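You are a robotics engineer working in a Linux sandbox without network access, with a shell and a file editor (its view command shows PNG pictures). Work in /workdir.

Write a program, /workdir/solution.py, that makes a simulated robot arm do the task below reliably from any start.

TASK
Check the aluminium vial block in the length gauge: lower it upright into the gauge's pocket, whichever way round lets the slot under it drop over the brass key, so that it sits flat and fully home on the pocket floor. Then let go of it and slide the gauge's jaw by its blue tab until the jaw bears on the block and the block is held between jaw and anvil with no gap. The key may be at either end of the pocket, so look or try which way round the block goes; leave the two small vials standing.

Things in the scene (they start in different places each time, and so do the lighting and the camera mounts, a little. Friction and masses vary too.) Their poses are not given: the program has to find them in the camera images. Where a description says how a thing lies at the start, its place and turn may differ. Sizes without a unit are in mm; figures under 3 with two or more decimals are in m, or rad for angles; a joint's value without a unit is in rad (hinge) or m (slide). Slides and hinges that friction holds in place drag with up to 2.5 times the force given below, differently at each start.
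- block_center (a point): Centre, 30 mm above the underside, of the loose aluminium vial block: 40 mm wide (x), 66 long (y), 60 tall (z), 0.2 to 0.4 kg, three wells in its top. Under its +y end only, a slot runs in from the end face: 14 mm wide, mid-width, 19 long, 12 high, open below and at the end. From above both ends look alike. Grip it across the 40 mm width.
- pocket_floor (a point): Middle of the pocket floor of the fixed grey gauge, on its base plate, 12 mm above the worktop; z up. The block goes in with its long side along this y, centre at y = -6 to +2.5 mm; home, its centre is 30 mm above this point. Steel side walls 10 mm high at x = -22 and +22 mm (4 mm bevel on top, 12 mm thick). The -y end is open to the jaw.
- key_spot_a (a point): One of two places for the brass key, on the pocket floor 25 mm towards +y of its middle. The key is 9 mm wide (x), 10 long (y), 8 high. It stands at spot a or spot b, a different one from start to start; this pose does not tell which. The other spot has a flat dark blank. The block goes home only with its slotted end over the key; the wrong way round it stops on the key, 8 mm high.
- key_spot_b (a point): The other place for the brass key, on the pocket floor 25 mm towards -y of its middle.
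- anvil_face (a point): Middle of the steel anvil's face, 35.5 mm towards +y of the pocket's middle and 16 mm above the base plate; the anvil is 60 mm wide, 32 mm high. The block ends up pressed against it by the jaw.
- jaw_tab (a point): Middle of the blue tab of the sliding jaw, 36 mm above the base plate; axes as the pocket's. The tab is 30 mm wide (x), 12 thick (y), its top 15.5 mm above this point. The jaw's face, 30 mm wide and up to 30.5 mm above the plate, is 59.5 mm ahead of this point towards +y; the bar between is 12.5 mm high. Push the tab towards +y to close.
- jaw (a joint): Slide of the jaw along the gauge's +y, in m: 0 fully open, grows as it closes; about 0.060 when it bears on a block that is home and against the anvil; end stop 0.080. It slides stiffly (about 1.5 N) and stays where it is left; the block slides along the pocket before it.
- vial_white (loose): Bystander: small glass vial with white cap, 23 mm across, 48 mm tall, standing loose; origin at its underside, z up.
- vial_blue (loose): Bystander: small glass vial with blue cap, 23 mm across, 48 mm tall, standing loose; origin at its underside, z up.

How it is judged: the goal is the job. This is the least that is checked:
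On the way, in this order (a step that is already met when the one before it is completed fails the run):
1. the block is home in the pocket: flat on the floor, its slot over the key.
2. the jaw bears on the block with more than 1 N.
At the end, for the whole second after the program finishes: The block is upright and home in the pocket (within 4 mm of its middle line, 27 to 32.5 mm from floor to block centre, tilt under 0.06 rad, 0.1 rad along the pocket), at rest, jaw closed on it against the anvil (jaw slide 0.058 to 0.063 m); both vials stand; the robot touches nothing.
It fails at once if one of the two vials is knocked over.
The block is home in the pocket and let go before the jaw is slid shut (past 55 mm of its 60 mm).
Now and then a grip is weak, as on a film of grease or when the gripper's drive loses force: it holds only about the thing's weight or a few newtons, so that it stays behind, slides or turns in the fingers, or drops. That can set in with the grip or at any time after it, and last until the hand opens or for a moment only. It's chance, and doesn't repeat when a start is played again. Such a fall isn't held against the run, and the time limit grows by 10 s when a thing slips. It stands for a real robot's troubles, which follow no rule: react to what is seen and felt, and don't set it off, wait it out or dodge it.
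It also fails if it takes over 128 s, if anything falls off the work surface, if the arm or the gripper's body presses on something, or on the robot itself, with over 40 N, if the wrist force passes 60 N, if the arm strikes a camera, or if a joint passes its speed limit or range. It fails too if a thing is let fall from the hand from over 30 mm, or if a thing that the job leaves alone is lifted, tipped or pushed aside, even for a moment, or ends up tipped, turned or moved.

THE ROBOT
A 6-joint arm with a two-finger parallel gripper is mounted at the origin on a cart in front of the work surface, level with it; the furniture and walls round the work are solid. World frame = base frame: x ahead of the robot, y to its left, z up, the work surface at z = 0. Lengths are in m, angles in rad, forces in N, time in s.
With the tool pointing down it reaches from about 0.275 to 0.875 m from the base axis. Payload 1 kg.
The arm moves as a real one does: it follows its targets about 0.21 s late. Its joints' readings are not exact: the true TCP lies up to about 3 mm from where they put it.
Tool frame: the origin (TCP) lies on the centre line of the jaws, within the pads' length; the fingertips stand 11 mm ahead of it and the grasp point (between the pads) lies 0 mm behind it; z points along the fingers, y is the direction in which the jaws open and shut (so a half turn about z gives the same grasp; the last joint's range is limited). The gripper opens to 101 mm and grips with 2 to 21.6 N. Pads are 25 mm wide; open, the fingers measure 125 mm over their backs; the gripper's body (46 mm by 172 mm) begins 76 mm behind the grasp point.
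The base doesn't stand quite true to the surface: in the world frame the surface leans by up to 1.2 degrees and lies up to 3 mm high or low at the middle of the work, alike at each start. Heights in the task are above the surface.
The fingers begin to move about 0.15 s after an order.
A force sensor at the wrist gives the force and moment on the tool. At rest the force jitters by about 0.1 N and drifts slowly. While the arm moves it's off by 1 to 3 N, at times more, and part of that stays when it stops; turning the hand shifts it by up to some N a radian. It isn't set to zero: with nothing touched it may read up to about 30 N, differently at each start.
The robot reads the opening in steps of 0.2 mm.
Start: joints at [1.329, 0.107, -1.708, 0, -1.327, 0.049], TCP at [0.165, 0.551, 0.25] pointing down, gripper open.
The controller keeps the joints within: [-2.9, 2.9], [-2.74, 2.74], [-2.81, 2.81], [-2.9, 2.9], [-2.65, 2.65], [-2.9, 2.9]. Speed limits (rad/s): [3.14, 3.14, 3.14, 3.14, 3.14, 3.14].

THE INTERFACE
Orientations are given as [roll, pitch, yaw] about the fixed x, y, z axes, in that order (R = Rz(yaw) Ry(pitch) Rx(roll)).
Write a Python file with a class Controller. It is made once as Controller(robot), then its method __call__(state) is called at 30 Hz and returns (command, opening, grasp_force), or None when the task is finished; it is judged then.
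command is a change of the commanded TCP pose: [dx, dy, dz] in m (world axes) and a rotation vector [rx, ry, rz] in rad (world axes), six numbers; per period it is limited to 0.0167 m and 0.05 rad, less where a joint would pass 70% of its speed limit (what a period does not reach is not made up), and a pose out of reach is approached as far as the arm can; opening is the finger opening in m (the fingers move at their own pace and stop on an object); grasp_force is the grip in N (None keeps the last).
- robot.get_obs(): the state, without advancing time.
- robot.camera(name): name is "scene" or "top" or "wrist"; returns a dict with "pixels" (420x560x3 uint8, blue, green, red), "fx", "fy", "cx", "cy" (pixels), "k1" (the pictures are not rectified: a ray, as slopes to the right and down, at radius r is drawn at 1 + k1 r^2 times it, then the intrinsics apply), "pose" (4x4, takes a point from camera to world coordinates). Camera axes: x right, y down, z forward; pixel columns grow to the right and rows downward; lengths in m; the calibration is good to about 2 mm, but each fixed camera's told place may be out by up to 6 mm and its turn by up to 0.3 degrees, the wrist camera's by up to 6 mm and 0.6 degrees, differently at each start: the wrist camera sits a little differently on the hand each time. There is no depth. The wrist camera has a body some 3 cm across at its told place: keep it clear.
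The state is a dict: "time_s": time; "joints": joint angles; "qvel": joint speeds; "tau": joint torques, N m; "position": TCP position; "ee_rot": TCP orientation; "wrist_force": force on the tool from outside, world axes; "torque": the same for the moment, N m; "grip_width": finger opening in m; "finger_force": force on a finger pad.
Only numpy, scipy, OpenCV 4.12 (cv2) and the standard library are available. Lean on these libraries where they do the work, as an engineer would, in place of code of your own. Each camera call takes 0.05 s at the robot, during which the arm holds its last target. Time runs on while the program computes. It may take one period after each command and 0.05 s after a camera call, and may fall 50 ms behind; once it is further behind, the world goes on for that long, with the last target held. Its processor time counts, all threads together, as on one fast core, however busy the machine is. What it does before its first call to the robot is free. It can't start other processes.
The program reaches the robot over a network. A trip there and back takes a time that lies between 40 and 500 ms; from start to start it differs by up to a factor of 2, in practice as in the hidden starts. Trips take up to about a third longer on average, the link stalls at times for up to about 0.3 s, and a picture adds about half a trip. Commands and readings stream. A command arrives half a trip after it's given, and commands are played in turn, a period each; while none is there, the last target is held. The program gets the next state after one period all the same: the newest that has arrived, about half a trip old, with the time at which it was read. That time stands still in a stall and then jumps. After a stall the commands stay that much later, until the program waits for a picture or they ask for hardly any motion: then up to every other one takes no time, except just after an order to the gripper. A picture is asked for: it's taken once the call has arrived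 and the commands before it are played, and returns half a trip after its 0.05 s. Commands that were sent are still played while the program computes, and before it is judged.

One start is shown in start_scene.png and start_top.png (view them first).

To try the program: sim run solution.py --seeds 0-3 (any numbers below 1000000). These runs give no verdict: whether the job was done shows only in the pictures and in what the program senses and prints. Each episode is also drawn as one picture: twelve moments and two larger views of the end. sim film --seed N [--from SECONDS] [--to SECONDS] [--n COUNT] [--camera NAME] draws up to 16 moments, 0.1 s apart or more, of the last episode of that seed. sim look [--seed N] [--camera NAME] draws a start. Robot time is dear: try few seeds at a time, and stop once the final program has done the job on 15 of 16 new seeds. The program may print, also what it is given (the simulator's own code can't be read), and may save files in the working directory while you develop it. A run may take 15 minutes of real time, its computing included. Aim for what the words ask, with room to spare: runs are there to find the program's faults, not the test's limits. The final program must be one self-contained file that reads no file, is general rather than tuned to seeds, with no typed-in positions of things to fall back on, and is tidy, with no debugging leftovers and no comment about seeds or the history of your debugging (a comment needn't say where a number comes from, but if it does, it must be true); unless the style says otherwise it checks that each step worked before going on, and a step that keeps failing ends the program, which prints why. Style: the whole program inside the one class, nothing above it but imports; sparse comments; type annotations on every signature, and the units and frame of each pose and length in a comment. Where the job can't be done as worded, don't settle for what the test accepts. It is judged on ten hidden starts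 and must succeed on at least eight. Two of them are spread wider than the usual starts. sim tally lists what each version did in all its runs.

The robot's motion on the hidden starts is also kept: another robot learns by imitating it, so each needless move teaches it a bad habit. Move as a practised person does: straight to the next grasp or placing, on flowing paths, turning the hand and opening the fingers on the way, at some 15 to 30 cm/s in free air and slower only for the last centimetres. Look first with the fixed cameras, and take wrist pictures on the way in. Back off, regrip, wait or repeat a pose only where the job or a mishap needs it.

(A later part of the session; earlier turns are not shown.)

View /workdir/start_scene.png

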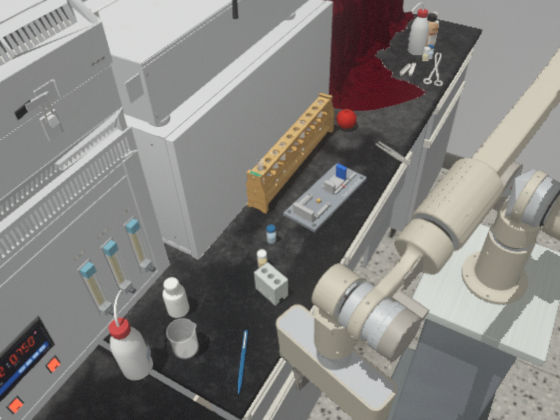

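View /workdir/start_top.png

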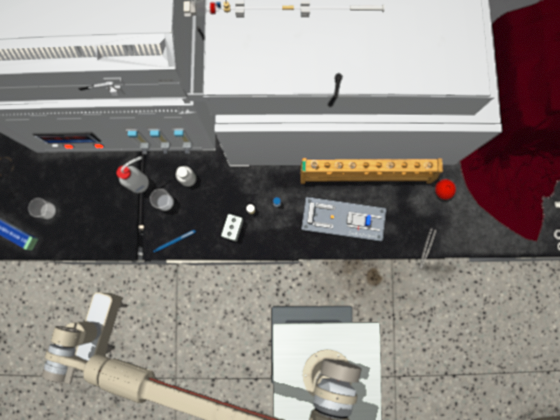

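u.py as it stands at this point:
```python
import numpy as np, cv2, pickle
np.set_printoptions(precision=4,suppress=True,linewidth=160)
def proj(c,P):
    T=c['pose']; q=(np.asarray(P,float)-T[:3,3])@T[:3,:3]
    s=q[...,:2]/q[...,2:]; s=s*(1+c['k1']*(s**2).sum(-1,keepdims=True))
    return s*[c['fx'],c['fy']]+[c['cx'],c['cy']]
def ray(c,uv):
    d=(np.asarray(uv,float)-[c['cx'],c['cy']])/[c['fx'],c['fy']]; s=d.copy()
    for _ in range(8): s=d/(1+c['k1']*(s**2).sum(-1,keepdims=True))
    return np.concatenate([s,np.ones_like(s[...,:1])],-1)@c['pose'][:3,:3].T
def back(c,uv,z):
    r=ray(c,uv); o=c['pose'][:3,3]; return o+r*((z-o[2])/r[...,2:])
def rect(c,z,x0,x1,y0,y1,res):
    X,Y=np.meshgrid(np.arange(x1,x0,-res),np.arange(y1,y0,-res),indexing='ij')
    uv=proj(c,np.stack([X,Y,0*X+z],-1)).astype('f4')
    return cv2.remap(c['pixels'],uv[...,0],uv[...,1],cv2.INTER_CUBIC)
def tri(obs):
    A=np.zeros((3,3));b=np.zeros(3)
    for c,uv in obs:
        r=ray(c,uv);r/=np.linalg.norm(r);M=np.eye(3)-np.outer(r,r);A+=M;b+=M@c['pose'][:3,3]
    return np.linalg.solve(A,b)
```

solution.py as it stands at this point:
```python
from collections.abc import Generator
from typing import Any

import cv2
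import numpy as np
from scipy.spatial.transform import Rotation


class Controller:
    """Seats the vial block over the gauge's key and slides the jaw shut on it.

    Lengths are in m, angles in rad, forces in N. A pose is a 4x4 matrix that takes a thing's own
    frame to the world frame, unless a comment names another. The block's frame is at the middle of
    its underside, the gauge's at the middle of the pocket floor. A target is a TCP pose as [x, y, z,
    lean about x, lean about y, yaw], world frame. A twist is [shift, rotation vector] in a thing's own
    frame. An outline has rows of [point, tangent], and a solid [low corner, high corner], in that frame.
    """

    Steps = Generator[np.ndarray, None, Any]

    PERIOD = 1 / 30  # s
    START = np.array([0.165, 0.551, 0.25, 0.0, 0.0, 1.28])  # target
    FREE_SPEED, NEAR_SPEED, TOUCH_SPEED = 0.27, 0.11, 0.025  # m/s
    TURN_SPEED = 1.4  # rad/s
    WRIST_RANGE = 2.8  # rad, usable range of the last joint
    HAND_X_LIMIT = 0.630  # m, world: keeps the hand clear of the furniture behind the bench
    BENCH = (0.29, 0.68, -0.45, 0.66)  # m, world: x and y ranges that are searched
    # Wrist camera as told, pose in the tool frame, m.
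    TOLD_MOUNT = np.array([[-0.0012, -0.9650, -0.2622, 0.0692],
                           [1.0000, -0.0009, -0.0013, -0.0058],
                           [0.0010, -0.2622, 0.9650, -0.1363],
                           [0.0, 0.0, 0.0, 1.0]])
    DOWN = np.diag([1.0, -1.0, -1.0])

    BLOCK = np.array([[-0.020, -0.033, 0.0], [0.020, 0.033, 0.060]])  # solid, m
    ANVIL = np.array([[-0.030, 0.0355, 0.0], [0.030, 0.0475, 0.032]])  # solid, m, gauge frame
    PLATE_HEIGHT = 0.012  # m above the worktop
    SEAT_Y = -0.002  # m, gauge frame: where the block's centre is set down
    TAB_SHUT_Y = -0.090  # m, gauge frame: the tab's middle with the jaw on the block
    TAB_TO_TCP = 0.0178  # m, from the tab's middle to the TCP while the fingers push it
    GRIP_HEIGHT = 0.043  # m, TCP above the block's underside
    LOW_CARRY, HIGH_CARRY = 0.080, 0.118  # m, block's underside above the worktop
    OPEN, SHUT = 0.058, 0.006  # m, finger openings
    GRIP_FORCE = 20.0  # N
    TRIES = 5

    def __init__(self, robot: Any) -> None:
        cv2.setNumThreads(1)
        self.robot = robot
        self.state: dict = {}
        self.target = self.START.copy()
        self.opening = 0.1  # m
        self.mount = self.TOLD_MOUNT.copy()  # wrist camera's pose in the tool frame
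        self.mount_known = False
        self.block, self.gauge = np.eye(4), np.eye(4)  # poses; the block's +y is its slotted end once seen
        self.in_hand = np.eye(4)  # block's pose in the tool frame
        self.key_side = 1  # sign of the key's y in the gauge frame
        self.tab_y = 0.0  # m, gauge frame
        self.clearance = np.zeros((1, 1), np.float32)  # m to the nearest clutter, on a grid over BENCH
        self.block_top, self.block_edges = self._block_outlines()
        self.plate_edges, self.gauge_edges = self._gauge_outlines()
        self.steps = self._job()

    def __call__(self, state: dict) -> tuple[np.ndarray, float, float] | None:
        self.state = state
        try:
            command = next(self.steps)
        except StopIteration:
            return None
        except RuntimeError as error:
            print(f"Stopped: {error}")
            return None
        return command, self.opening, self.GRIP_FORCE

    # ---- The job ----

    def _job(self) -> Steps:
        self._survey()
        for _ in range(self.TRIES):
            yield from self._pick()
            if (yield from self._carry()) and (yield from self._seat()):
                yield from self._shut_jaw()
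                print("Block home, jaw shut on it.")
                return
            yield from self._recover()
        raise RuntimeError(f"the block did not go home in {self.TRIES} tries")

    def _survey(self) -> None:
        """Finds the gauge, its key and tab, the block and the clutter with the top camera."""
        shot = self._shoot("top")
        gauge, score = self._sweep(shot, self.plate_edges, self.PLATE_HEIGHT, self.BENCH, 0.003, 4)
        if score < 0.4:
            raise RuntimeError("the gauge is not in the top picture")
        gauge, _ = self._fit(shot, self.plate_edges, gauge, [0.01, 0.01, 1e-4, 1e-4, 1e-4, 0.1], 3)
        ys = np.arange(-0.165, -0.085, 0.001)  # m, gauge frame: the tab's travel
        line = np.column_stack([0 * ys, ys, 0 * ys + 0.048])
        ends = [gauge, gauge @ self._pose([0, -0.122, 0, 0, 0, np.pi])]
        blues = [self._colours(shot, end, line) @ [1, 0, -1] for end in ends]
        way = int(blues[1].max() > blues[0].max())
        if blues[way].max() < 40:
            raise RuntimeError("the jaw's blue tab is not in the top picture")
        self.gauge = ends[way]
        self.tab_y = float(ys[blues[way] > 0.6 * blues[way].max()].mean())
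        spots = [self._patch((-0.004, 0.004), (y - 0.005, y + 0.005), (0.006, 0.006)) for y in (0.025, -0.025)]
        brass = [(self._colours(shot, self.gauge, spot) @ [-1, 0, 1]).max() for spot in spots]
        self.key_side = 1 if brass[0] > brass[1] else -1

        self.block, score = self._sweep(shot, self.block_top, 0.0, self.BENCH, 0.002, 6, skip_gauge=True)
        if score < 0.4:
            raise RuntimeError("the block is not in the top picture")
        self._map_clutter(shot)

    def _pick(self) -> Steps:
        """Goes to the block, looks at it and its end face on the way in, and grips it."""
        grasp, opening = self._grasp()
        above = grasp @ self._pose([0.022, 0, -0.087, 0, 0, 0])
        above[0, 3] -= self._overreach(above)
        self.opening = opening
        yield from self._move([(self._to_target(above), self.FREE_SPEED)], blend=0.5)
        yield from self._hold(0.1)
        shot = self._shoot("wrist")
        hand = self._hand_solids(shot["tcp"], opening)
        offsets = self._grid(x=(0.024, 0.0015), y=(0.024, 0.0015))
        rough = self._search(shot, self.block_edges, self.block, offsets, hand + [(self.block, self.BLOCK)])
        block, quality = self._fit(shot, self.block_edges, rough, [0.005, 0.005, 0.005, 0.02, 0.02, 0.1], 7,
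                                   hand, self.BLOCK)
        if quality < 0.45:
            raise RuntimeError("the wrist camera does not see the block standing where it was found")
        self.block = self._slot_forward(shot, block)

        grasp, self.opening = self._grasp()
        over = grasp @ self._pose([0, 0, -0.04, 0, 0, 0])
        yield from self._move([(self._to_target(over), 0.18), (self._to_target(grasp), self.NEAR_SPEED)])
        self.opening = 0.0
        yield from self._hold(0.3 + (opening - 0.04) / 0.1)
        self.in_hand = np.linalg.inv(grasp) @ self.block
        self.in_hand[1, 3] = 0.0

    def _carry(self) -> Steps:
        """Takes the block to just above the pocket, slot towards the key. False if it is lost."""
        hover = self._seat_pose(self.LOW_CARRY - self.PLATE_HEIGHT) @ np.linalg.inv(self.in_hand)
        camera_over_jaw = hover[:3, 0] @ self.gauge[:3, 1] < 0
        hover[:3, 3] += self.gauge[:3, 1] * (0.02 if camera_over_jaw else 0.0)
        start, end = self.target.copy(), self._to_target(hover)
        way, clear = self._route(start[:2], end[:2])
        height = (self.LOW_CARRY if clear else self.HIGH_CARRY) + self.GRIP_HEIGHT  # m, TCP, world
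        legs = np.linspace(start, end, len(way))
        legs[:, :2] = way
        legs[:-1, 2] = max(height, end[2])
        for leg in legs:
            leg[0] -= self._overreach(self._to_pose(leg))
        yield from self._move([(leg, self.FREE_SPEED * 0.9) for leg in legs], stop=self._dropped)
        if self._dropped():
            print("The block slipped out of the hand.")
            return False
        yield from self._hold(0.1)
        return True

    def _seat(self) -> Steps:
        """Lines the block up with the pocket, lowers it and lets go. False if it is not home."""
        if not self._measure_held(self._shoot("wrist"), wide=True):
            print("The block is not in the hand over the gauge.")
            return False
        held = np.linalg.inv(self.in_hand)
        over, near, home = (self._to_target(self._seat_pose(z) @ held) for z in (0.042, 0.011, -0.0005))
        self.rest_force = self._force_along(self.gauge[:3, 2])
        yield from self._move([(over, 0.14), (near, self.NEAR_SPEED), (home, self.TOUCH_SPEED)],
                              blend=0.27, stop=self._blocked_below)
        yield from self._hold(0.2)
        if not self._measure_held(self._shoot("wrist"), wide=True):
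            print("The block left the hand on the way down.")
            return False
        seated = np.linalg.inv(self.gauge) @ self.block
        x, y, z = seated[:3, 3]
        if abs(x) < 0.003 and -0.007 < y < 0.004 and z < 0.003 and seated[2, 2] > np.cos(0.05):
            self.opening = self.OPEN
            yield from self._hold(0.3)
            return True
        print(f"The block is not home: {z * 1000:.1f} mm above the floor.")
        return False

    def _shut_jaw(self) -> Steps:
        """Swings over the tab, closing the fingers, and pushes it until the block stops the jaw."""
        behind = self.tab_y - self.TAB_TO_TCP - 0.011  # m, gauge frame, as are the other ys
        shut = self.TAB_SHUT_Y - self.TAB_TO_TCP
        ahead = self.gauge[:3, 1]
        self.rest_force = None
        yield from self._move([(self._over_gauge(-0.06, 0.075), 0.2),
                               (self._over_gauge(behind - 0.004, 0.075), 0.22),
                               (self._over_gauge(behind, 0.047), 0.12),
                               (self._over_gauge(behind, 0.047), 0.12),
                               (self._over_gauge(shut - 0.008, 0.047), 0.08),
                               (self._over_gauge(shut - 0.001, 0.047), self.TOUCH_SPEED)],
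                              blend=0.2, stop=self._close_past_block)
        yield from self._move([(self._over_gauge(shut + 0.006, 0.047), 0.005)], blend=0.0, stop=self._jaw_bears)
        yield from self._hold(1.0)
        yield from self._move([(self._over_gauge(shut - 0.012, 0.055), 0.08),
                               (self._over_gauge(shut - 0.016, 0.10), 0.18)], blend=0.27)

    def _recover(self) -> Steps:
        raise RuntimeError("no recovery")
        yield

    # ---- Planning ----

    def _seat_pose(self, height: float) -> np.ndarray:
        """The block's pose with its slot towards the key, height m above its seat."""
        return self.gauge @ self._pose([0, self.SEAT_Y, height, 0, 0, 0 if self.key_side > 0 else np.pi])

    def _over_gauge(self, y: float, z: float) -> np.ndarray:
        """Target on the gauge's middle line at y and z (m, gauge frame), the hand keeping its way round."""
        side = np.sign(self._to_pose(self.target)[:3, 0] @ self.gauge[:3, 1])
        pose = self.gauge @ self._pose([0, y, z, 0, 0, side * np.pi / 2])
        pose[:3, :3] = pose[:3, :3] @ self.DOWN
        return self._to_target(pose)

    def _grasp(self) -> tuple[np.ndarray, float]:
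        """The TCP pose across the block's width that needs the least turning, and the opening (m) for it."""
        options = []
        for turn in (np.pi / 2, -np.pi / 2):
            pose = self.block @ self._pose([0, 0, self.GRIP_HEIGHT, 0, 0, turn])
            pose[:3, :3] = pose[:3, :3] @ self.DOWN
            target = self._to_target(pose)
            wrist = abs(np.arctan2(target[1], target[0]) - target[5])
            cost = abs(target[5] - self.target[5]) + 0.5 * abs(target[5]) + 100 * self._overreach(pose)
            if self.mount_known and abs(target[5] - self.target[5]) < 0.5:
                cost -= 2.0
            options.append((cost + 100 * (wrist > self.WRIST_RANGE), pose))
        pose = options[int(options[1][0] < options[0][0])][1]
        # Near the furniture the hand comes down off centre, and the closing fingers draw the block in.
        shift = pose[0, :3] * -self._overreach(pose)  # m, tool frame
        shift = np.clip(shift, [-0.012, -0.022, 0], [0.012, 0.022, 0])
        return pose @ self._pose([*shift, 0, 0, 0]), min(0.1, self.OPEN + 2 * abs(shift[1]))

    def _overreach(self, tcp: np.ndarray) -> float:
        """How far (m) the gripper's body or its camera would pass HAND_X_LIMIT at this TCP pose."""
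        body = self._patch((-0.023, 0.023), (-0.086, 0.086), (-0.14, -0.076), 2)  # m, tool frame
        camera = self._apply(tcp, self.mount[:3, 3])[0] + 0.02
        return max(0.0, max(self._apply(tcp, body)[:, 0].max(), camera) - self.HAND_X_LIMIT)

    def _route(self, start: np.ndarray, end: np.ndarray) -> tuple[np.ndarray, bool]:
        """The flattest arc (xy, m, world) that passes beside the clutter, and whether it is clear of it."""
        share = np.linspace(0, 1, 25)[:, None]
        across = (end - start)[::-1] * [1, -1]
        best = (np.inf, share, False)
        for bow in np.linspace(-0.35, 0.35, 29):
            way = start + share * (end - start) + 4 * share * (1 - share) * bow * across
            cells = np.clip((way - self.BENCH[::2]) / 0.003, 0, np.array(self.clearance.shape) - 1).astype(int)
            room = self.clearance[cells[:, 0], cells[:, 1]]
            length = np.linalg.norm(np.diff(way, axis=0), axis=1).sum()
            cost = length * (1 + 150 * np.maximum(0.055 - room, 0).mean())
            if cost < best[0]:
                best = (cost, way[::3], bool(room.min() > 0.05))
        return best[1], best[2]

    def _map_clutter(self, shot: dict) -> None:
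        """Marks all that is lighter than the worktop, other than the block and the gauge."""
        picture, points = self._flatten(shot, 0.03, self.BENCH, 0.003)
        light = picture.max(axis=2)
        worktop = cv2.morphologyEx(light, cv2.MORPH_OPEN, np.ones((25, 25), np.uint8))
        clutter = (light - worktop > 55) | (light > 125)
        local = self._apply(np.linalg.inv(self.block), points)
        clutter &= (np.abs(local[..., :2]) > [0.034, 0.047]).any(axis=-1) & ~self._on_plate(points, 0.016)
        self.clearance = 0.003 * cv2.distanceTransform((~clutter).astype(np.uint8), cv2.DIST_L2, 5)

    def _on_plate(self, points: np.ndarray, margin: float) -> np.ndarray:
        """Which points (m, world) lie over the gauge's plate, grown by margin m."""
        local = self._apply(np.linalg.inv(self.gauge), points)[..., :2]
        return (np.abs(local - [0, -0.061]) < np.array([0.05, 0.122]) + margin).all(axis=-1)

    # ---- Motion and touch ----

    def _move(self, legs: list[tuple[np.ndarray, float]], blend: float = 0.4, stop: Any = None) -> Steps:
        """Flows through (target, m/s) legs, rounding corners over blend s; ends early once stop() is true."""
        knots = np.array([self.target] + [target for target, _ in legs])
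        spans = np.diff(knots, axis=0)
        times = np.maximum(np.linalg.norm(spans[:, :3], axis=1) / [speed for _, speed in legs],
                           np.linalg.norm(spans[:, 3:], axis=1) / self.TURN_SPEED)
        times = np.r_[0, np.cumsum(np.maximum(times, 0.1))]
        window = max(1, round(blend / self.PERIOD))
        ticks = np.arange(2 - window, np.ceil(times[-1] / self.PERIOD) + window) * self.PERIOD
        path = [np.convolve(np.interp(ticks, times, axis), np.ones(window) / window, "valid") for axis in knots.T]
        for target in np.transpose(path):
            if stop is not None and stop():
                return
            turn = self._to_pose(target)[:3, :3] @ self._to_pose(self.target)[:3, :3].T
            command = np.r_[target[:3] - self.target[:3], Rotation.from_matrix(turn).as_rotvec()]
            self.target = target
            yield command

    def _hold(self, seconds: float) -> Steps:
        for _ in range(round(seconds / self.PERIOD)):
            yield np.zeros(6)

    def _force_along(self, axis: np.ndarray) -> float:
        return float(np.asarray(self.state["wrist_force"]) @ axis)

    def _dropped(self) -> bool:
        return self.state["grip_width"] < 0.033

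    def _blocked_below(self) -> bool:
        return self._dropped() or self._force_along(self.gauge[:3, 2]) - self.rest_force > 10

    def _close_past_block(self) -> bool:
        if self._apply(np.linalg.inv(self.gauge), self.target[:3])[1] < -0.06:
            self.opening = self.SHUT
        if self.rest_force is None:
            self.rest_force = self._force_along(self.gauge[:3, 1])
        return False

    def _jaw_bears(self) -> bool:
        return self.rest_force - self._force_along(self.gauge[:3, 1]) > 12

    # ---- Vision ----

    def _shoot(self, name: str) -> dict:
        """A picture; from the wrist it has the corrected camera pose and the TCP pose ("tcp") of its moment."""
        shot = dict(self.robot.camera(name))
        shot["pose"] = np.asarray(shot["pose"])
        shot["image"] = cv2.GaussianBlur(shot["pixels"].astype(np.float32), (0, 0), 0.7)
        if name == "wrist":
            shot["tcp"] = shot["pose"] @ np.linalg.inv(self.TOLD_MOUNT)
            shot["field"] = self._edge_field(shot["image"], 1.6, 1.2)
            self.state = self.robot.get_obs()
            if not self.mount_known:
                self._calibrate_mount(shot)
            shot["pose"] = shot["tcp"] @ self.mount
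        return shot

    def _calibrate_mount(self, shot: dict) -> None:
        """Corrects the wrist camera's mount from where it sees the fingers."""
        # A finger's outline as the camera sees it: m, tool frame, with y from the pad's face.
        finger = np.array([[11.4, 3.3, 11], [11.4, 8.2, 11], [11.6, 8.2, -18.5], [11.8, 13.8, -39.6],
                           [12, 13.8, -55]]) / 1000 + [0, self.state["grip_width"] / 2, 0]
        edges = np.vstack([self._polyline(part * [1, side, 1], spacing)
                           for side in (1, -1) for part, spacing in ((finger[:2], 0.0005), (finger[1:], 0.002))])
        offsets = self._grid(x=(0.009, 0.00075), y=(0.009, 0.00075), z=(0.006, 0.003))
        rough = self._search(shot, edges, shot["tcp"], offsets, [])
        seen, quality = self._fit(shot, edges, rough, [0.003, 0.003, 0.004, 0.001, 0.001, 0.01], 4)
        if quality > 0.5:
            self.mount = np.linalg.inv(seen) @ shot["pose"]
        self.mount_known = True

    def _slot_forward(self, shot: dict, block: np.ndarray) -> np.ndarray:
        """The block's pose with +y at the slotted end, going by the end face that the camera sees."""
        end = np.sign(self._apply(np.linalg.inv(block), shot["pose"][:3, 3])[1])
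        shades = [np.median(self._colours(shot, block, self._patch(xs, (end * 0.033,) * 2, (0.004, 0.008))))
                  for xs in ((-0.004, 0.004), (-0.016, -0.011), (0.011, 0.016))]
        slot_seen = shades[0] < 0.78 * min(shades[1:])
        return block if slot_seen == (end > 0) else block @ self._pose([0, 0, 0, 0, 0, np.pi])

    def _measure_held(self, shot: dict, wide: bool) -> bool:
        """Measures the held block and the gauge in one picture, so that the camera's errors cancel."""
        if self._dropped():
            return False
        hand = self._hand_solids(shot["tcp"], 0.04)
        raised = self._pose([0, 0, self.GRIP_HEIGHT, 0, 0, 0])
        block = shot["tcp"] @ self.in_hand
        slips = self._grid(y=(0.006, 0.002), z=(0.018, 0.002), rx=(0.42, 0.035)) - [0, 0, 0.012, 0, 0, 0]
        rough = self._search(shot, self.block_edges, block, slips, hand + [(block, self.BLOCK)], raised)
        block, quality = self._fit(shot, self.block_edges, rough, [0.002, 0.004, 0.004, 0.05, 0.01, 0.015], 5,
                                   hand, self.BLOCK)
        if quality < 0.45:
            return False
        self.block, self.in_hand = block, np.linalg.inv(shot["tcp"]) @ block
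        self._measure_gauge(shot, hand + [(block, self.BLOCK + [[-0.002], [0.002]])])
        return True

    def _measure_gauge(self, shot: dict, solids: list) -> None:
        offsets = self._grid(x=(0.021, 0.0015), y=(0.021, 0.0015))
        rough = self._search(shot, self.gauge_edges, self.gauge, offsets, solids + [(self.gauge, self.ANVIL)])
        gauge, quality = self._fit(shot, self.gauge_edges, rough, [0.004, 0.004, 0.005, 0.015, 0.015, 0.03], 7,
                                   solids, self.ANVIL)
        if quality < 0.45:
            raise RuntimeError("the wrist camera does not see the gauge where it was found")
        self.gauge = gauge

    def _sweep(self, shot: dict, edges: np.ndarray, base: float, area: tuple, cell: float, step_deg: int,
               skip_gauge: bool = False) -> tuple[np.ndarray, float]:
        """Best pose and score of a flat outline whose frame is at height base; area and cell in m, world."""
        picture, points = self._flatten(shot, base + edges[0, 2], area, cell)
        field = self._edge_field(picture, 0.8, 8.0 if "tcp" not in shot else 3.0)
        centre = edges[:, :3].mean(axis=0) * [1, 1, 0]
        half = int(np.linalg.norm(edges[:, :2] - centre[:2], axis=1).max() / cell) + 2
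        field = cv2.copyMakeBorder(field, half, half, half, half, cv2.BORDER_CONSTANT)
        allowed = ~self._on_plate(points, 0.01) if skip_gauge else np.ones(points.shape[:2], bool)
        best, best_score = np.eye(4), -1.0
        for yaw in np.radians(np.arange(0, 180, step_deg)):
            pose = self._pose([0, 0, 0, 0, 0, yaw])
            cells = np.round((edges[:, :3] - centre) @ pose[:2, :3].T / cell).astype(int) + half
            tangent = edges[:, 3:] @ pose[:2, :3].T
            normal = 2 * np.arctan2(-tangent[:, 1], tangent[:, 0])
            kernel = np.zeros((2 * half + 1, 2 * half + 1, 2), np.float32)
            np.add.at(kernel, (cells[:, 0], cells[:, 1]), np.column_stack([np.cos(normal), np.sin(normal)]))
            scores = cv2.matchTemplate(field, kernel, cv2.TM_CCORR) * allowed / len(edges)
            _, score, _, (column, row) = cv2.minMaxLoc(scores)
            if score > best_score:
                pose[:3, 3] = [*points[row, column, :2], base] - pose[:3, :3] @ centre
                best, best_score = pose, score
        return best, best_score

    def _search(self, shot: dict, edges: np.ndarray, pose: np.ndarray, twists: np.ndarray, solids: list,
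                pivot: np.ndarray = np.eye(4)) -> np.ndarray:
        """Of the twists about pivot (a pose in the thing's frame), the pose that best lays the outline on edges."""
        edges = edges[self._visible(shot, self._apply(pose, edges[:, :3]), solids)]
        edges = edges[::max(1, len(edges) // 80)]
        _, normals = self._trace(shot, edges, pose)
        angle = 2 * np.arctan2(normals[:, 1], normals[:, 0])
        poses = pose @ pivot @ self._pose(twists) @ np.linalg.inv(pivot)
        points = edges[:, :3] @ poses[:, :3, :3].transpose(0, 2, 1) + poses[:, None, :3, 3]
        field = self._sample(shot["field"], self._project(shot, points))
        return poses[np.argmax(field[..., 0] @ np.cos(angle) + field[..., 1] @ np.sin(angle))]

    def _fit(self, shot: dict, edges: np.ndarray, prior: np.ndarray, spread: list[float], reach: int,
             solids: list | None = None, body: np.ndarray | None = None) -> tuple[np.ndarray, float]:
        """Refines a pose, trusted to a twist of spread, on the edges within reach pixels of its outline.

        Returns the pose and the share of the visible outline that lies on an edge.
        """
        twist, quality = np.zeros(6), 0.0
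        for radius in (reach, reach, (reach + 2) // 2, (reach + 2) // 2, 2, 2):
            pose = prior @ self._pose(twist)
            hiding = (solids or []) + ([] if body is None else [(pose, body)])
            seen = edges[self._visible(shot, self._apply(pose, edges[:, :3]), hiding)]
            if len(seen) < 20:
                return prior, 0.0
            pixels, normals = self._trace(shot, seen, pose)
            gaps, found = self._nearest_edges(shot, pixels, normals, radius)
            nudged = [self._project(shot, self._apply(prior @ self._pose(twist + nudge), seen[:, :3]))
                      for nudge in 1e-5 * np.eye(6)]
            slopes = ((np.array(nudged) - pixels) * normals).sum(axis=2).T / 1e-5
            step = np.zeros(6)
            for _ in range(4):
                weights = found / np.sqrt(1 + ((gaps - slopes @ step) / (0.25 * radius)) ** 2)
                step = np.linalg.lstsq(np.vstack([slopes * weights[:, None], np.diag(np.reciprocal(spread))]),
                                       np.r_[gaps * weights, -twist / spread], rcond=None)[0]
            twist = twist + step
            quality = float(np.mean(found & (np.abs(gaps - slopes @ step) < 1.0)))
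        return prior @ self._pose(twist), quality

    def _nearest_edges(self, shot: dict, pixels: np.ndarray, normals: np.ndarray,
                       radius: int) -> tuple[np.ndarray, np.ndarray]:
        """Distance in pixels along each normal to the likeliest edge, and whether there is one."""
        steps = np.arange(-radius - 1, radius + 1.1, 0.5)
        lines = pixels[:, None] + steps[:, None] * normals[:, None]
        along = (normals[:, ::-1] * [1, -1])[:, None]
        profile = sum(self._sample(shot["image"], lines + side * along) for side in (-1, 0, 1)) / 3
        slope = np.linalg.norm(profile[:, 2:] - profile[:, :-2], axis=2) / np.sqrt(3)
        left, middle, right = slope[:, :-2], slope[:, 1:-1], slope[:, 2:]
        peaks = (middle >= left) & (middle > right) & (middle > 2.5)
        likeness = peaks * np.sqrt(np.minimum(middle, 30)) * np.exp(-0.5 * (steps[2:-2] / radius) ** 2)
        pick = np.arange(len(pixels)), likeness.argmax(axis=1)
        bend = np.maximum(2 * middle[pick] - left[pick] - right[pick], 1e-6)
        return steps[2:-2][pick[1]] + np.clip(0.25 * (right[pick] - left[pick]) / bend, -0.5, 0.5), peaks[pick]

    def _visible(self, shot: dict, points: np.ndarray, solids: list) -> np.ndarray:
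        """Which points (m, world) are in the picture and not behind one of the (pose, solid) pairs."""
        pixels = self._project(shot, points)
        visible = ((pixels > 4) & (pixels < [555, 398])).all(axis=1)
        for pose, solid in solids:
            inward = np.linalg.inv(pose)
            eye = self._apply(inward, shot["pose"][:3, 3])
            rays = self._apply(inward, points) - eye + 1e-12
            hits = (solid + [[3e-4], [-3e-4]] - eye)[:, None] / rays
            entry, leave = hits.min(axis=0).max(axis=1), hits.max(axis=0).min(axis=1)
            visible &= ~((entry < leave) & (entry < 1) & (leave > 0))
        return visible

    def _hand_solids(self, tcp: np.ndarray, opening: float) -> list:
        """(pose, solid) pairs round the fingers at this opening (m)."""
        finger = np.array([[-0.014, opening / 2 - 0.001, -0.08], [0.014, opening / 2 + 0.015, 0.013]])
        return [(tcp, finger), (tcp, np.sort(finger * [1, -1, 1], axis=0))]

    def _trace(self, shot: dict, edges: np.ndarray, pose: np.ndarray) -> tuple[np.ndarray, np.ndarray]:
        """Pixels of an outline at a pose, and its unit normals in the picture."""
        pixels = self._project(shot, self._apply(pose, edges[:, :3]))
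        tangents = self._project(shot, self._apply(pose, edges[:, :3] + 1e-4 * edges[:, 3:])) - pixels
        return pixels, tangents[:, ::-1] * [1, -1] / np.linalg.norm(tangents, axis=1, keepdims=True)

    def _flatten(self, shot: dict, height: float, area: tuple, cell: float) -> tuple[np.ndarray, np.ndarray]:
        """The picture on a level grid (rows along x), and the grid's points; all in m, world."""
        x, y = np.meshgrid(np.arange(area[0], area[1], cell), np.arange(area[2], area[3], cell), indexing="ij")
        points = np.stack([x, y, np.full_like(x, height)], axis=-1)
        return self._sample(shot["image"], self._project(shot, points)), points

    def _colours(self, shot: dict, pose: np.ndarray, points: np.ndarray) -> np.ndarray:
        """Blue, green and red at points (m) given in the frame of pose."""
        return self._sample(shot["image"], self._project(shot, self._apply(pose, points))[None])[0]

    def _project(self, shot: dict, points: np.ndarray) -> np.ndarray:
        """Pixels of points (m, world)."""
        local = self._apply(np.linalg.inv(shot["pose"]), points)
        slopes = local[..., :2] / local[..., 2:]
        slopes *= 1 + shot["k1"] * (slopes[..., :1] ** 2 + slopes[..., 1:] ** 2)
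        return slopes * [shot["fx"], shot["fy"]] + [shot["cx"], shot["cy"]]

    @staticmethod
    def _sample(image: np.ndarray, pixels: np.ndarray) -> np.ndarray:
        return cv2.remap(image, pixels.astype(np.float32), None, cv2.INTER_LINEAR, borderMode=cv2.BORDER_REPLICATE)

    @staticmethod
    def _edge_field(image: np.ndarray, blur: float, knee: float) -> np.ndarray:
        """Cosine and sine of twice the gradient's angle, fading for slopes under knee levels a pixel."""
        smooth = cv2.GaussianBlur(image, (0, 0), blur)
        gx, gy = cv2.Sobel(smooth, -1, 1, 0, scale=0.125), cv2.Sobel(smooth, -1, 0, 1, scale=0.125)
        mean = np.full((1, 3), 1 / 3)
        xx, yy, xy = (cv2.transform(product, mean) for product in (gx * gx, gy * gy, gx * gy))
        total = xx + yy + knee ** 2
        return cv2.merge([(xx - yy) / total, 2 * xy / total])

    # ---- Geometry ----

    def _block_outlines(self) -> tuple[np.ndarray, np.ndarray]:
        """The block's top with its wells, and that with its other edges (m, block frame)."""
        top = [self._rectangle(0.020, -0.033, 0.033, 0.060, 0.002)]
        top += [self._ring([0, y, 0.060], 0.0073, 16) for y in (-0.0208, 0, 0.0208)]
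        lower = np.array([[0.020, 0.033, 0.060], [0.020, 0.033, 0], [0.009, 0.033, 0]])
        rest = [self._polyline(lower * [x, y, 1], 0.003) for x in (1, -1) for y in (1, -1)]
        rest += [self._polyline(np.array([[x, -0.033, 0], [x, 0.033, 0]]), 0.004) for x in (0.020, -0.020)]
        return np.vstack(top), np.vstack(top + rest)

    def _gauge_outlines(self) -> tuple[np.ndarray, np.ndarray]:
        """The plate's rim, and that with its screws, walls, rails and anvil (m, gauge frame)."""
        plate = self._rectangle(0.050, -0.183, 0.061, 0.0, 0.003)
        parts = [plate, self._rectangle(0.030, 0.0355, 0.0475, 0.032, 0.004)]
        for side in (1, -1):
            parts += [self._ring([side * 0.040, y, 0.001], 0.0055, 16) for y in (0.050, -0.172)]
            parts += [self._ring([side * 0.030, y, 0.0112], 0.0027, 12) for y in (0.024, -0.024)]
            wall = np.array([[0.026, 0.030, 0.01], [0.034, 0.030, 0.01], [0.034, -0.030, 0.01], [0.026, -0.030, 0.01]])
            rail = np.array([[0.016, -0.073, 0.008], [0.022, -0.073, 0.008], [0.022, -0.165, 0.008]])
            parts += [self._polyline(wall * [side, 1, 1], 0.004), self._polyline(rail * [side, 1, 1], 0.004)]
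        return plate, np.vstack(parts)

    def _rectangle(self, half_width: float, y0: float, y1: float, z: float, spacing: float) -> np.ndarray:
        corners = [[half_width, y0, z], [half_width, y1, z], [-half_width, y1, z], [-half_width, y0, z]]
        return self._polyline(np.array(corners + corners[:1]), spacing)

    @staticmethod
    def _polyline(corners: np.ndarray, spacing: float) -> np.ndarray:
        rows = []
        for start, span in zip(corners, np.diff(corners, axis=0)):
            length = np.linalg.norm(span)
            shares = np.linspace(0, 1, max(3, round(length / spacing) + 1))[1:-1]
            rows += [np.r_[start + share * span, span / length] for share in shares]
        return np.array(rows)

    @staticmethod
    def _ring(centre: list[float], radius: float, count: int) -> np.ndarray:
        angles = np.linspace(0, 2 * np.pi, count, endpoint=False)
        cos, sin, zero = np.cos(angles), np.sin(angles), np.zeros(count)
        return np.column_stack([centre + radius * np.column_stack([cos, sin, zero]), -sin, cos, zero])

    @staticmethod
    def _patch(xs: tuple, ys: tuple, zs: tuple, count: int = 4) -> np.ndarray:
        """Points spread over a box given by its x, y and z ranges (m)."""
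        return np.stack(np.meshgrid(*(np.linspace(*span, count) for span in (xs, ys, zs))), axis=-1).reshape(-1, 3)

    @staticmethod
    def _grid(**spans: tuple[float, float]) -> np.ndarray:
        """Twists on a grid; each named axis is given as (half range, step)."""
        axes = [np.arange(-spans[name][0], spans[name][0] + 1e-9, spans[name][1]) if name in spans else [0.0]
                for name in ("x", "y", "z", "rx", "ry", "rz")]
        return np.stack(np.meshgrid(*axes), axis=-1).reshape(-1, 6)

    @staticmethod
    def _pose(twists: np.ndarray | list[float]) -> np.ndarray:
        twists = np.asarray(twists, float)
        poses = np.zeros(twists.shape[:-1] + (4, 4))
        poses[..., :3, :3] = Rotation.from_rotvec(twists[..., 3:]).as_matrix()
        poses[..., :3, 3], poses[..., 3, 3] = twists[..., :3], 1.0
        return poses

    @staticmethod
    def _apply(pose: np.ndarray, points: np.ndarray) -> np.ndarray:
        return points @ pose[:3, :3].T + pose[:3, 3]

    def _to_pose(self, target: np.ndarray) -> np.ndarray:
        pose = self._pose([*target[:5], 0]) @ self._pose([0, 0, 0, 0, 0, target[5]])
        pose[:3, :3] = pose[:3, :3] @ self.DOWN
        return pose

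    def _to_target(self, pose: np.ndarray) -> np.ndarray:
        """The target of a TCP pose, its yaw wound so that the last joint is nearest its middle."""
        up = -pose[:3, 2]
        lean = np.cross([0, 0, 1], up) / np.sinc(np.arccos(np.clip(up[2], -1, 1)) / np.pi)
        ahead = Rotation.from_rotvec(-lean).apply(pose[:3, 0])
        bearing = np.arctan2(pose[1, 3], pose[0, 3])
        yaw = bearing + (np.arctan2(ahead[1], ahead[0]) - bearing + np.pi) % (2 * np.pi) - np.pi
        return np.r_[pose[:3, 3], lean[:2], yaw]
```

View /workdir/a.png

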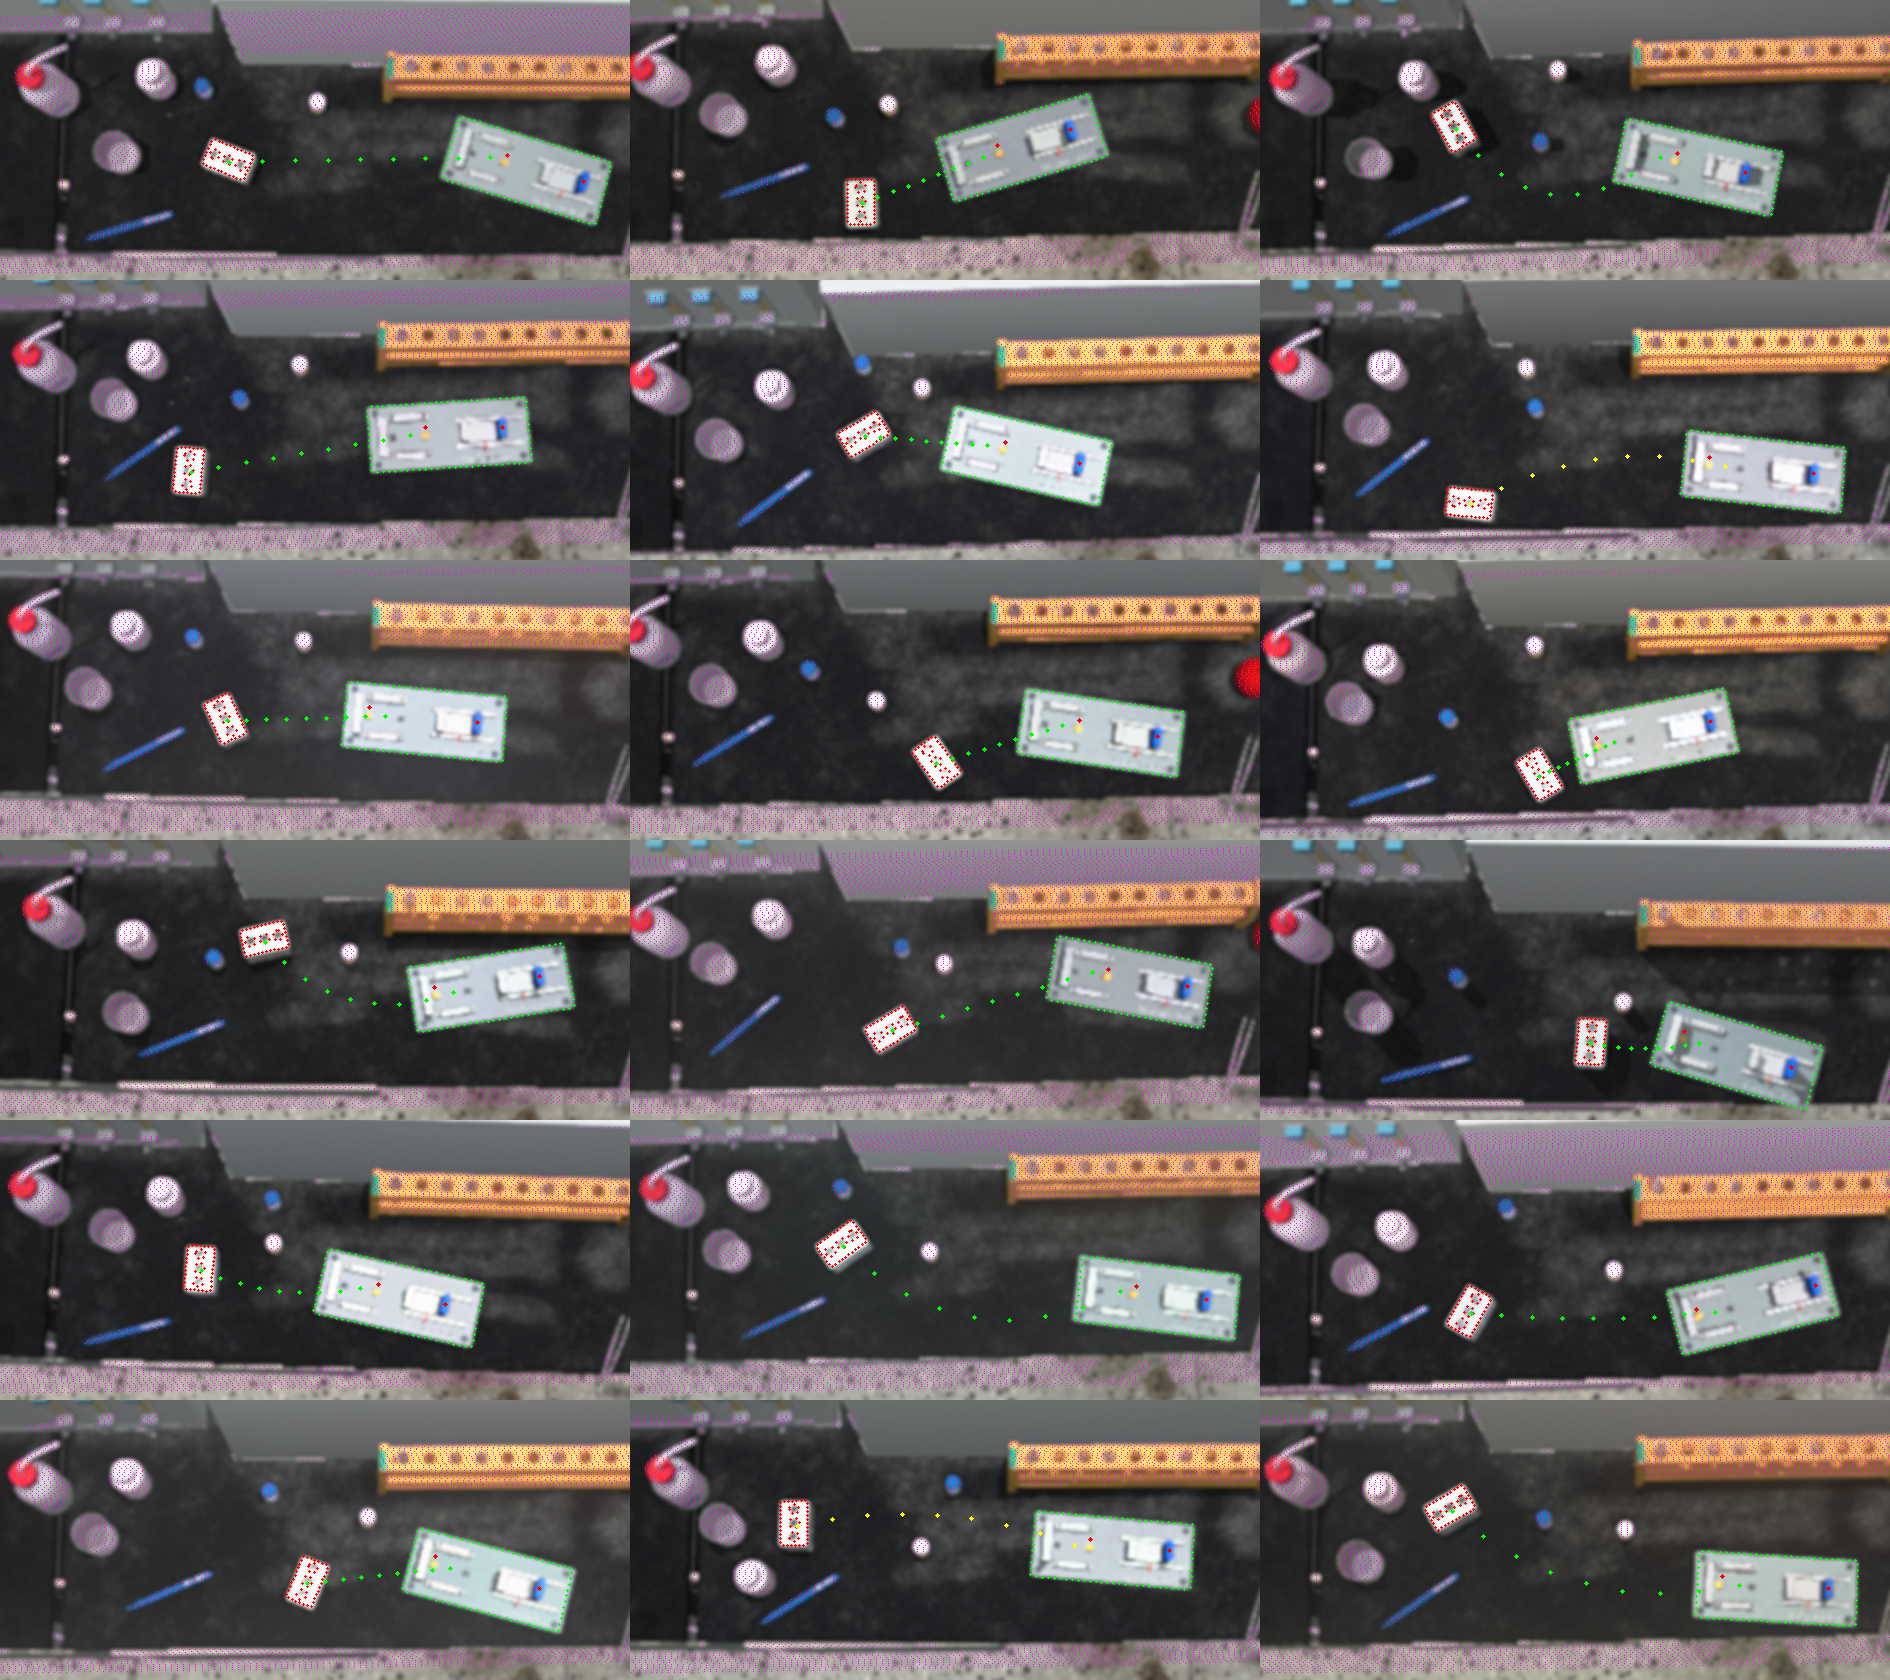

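```bash
cd /workdir; cat > wrap.py <<'E'


Base = Controller
import pickle, time
class Controller(Base):
    def __init__(s, robot):
        super().__init__(robot); s.log=[]; s.shots=[]; s.fits=[]; s.tag=None
    def __call__(s, st):
        t=time.process_time()
        try: r=super().__call__(st)
        except Exception:
            import traceback; traceback.print_exc(); r=None
        s.log.append((st,s.target.copy(),s.opening,time.process_time()-t))
        if r is None: pickle.dump(dict(log=s.log,shots=s.shots,fits=s.fits,gauge=s.gauge,block=s.block,mount=s.mount,key=s.key_side,tab=s.tab_y),open(f'd/run_{s.tag}.pkl','wb'))
        return s.hook(r)
    def hook(s,r): return r
    def _shoot(s,name):
        sh=super()._shoot(name)
        if s.tag is None: s.tag=int(sh['pixels'].sum())%100000; print('tag',s.tag)
        s.shots.append({k:v for k,v in sh.items() if k not in('image','field')}|dict(i=len(s.log),state=s.state)); return sh
    def _fit(s,shot,edges,prior,spread,reach,solids=None,body=None):
        p,q=super()._fit(shot,edges,prior,spread,reach,solids,body)
        vis=s._visible(shot,s._apply(p,edges[:,:3]),(solids or [])+([] if body is None else [(p,body)]))
        k=len(s.shots)-(0 if body is None and 'tcp' in shot else 1)
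        s.fits.append((k,s._project(shot,s._apply(p,edges[vis,:3])),p,q,len(edges)))
        print(f"t={s.state['time_s']:.1f} fit{len(edges)} q={q:.2f}",(p[:3,3]*1000).round(1),'up',p[:2,2].round(3),'yaw',round(np.arctan2(p[1,0],p[0,0]),3))
        return p,q
    def _measure_held(s,*a,**k):
        r=super()._measure_held(*a,**k)
        g=np.linalg.inv(s.gauge)@s.block
        print('  held',r,(s.in_hand[:3,3]*1000).round(1),s.in_hand[:2,2].round(3),'in gauge',(g[:3,3]*1000).round(1),g[:2,2].round(3),round(g[1,0],3))
        return r
E
cat > show.py <<'E'
from u import *
import sys
O=[]
for tag in sys.argv[1:]:
    D=pickle.load(open(f'd/run_{tag}.pkl','rb'))
    for k,sh in enumerate(D['shots']):
        if k==0: continue
        im=sh['pixels'].copy()
        for kk,uv,p,q,n in D['fits']:
            if kk==k:
                for a in uv: cv2.circle(im,tuple((a*16).round().astype(int)),10,(0,0,255) if n<300 else (0,160,0),-1,cv2.LINE_AA,4)
        cv2.putText(im,f'{tag}/{k}',(5,20),0,.6,(0,255,255),2);O.append(im)
while len(O)%3:O.append(0*O[0])
cv2.imwrite('a.png',np.vstack([np.hstack(O[i:i+3]) for i in range(0,len(O),3)]))
E
cat > tr.py <<'E'
from u import *
import sys
D=pickle.load(open(f'd/run_{sys.argv[1]}.pkl','rb'));G=np.linalg.inv(D['gauge'])
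a,b,k=float(sys.argv[2]),float(sys.argv[3]),int(sys.argv[4]);f0=None
for i,(st,tg,w,dt) in enumerate(D['log']):
    if a<=st['time_s']<=b and (i%k==0 or dt>.03):
        f=G[:3,:3]@st['wrist_force']
        if f0 is None:f0=f
        print(i,f"{st['time_s']:.2f}",'cmd',((G[:3,:3]@tg[:3]+G[:3,3])*1000).round(1),'act',((G[:3,:3]@st['position']+G[:3,3])*1000).round(1),'F',(f-f0).round(1),w,round(st['grip_width'],4),round(st['finger_force'],1),f'{dt:.2f}' if dt>.03 else '')
E
cat > t_w.py <<'E'
from u import *
import time
exec(open('solution.py').read()+open('wrap.py').read())
log,pics=pickle.load(open('d/p1.pkl','rb'))
class R:
    def camera(s,n): return pics[s.i]
    def get_obs(s): return pics[s.i]['after']
r=R()
for i in range(1,8):
    c=Controller(r);r.i=0;c.state=log[0][0];c._survey();r.i=i;t=time.time();shot=c._shoot('wrist');print((np.linalg.inv(c.TOLD_MOUNT)@c.mount)[:3,3]*1000,time.time()-t)
    hand=c._hand_solids(shot['tcp'],c.state['grip_width']);t=time.time()
    if i<4:
        rough=c._search(shot,c.block_edges,c.block,c._grid(x=(0.024, 0.0015), y=(0.024, 0.0015)),hand+[(c.block,c.BLOCK)])
        c._fit(shot,c.block_edges,rough,[0.005, 0.005, 0.005, 0.02, 0.02, 0.1], 7,hand,c.BLOCK)
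    else: c._measure_gauge(shot,hand)
    print(time.time()-t)
E
python3 t_w.py | grep -v -e tag -e 'fit226'
```

```text
t=0.0 fit224 q=0.96 [453.9 102.7  12. ] up [-0.  0.] yaw 0.271
t=3.7 fit80 q=0.90 [405.  294.3 172.3] up [0. 0.] yaw 0.046
[ 3.2364 -2.2041 -0.7751] 0.03805065155029297
t=3.7 fit268 q=0.98 [389.7 276.2  -0.8] up [-0.001  0.001] yaw 1.58
0.015488386154174805
t=0.0 fit224 q=0.96 [453.9 102.7  12. ] up [-0.  0.] yaw 0.271
t=5.0 fit80 q=0.89 [413.4 286.4 169.2] up [-0.  0.] yaw 0.004
[ 3.3187 -2.2516 -0.9276] 0.02998661994934082
t=5.0 fit268 q=0.98 [389.7 275.8  -0.9] up [0.001 0.009] yaw 1.584
0.015179157257080078
t=0.0 fit224 q=0.96 [453.9 102.7  12. ] up [-0.  0.] yaw 0.271
t=7.5 fit80 q=0.84 [383.5 286.4 109.4] up [-0.  0.] yaw 0.003
[ 3.2192 -2.1929 -0.6981] 0.03184151649475098
t=7.5 fit268 q=0.95 [389.9 275.4  -1.3] up [-0.002  0.008] yaw 1.582
0.01797175407409668
t=0.0 fit224 q=0.96 [453.9 102.7  12. ] up [-0.  0.] yaw 0.271
t=11.1 fit80 q=0.74 [457.6  86.7 159.2] up [-0. -0.] yaw 1.853
[ 3.2248 -2.2344 -0.8575] 0.029746055603027344
t=11.1 fit446 q=0.94 [457.7  93.   11.1] up [-0.006  0.009] yaw 0.258
0.018137693405151367
t=0.0 fit224 q=0.96 [453.9 102.7  12. ] up [-0.  0.] yaw 0.271
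t=13.6 fit80 q=0.74 [452.8  96.6 109.2] up [ 0. -0.] yaw 1.851
[ 3.0584 -2.3203 -0.9763] 0.030410051345825195
t=13.6 fit446 q=0.91 [457.6  93.4  11.4] up [-0.003  0.003] yaw 0.26
0.016484975814819336
t=0.0 fit224 q=0.96 [453.9 102.7  12. ] up [-0.  0.] yaw 0.271
t=18.4 fit80 q=0.84 [457.  103.1 159. ] up [-0.  0.] yaw -1.288
[ 3.1937 -2.2687 -1.0659] 0.028754234313964844
t=18.4 fit446 q=0.99 [457.9  95.5  11. ] up [-0.01   0.006] yaw 0.256
0.015777111053466797
t=0.0 fit224 q=0.96 [453.9 102.7  12. ] up [-0.  0.] yaw 0.271
t=20.9 fit80 q=0.80 [471.6  45.2 103.8] up [0. 0.] yaw -1.291
[ 3.086  -2.8342 -6.6725] 0.02735590934753418
t=20.9 fit446 q=0.93 [458.7  93.7  16.9] up [-0.005  0.006] yaw 0.261
0.016395092010498047
```

```bash
cd /workdir; sed -i 's|weights = found / np.sqrt(1 + |weights = 2.5 * found / np.sqrt(1 + |' solution.py; cat solution.py wrap.py > dbg.py; sim run dbg.py --seeds 0-1
```

```text
seed 0: ran (18.87 s, 0.53 s of it while the program computed)
  peaks (forces smoothed over 0.04 s; joint_speed as a share of its limit): {'wrist_N': 13.43, 'joint_speed': 0.35}
  printed:
    tag 24788
    t=0.0 fit224 q=0.86 [ 453.8 -206.7   12. ] up [-0.  0.] yaw 2.847
    t=3.9 fit80 q=0.78 [483.6 324.9 131.3] up [-0.003 -0.003] yaw 1.159
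    t=3.9 fit268 q=0.94 [ 4.742e+02  3.025e+02 -3.000e-01] up [0.    0.017] yaw 2.77
    t=9.1 fit268 q=0.80 [493.6 -66.7  79.6] up [-0.003  0.008] yaw 2.899
    t=9.1 fit446 q=0.98 [487.1 -86.7  14.1] up [-0.022  0.012] yaw -0.305
      held True [-0.4 -0.1 44.5] [-0.007  0.002] in gauge [ 1.8 20.7 65.6] [0.019 0.002] -0.062
    t=11.3 fit268 q=0.79 [487.4 -89.   15.8] up [-0.023  0.012] yaw 2.836
    t=11.3 fit446 q=0.90 [487.  -86.5  14. ] up [-0.015  0.01 ] yaw -0.305
      held True [-0.2 -0.1 44.1] [-0.006  0.002] in gauge [ 1.1 -2.2  1.8] [-0.009 -0.   ] 0.001
    Block home, jaw shut on it.
seed 1: ran (17.45 s, 0.57 s of it while the program computed)
  peaks (forces smoothed over 0.04 s; joint_speed as a share of its limit): {'wrist_N': 11.52, 'joint_speed': 0.55}
  printed:
    tag 56920
    t=0.0 fit224 q=0.92 [453.9 102.9  12. ] up [-0.  0.] yaw 0.271
    t=3.6 fit80 q=0.85 [402.9 291.3 131.9] up [-0.001  0.001] yaw 0.027
    t=3.6 fit268 q=0.96 [390.  275.6  -1.2] up [-0.002  0.01 ] yaw 1.583
    t=7.9 fit268 q=0.89 [451.3 105.2  78.3] up [ 0.002 -0.006] yaw -2.918
    t=7.9 fit446 q=0.94 [457.4  93.7  10.4] up [ 0.001 -0.012] yaw 0.257
      held True [ 0.1 -0.1 44.1] [-0.007  0.001] in gauge [-2.9 13.6 67.7] [0.002 0.005] 0.034
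    t=10.0 fit268 q=0.72 [460.5  92.3  13.7] up [-0.005 -0.017] yaw -2.884
    t=10.0 fit446 q=0.97 [457.9  93.5  11.5] up [-0.008  0.002] yaw 0.258
      held True [ 0.5  0.1 44. ] [-0.012 -0.002] in gauge [ 2.2 -1.8  2.2] [-0.002 -0.018] 0.0
    Block home, jaw shut on it.
seed 0 drawn, picture: /workdir/pics/film_8_0.png
seed 1 drawn, picture: /workdir/pics/film_8_1.png
2 run
```

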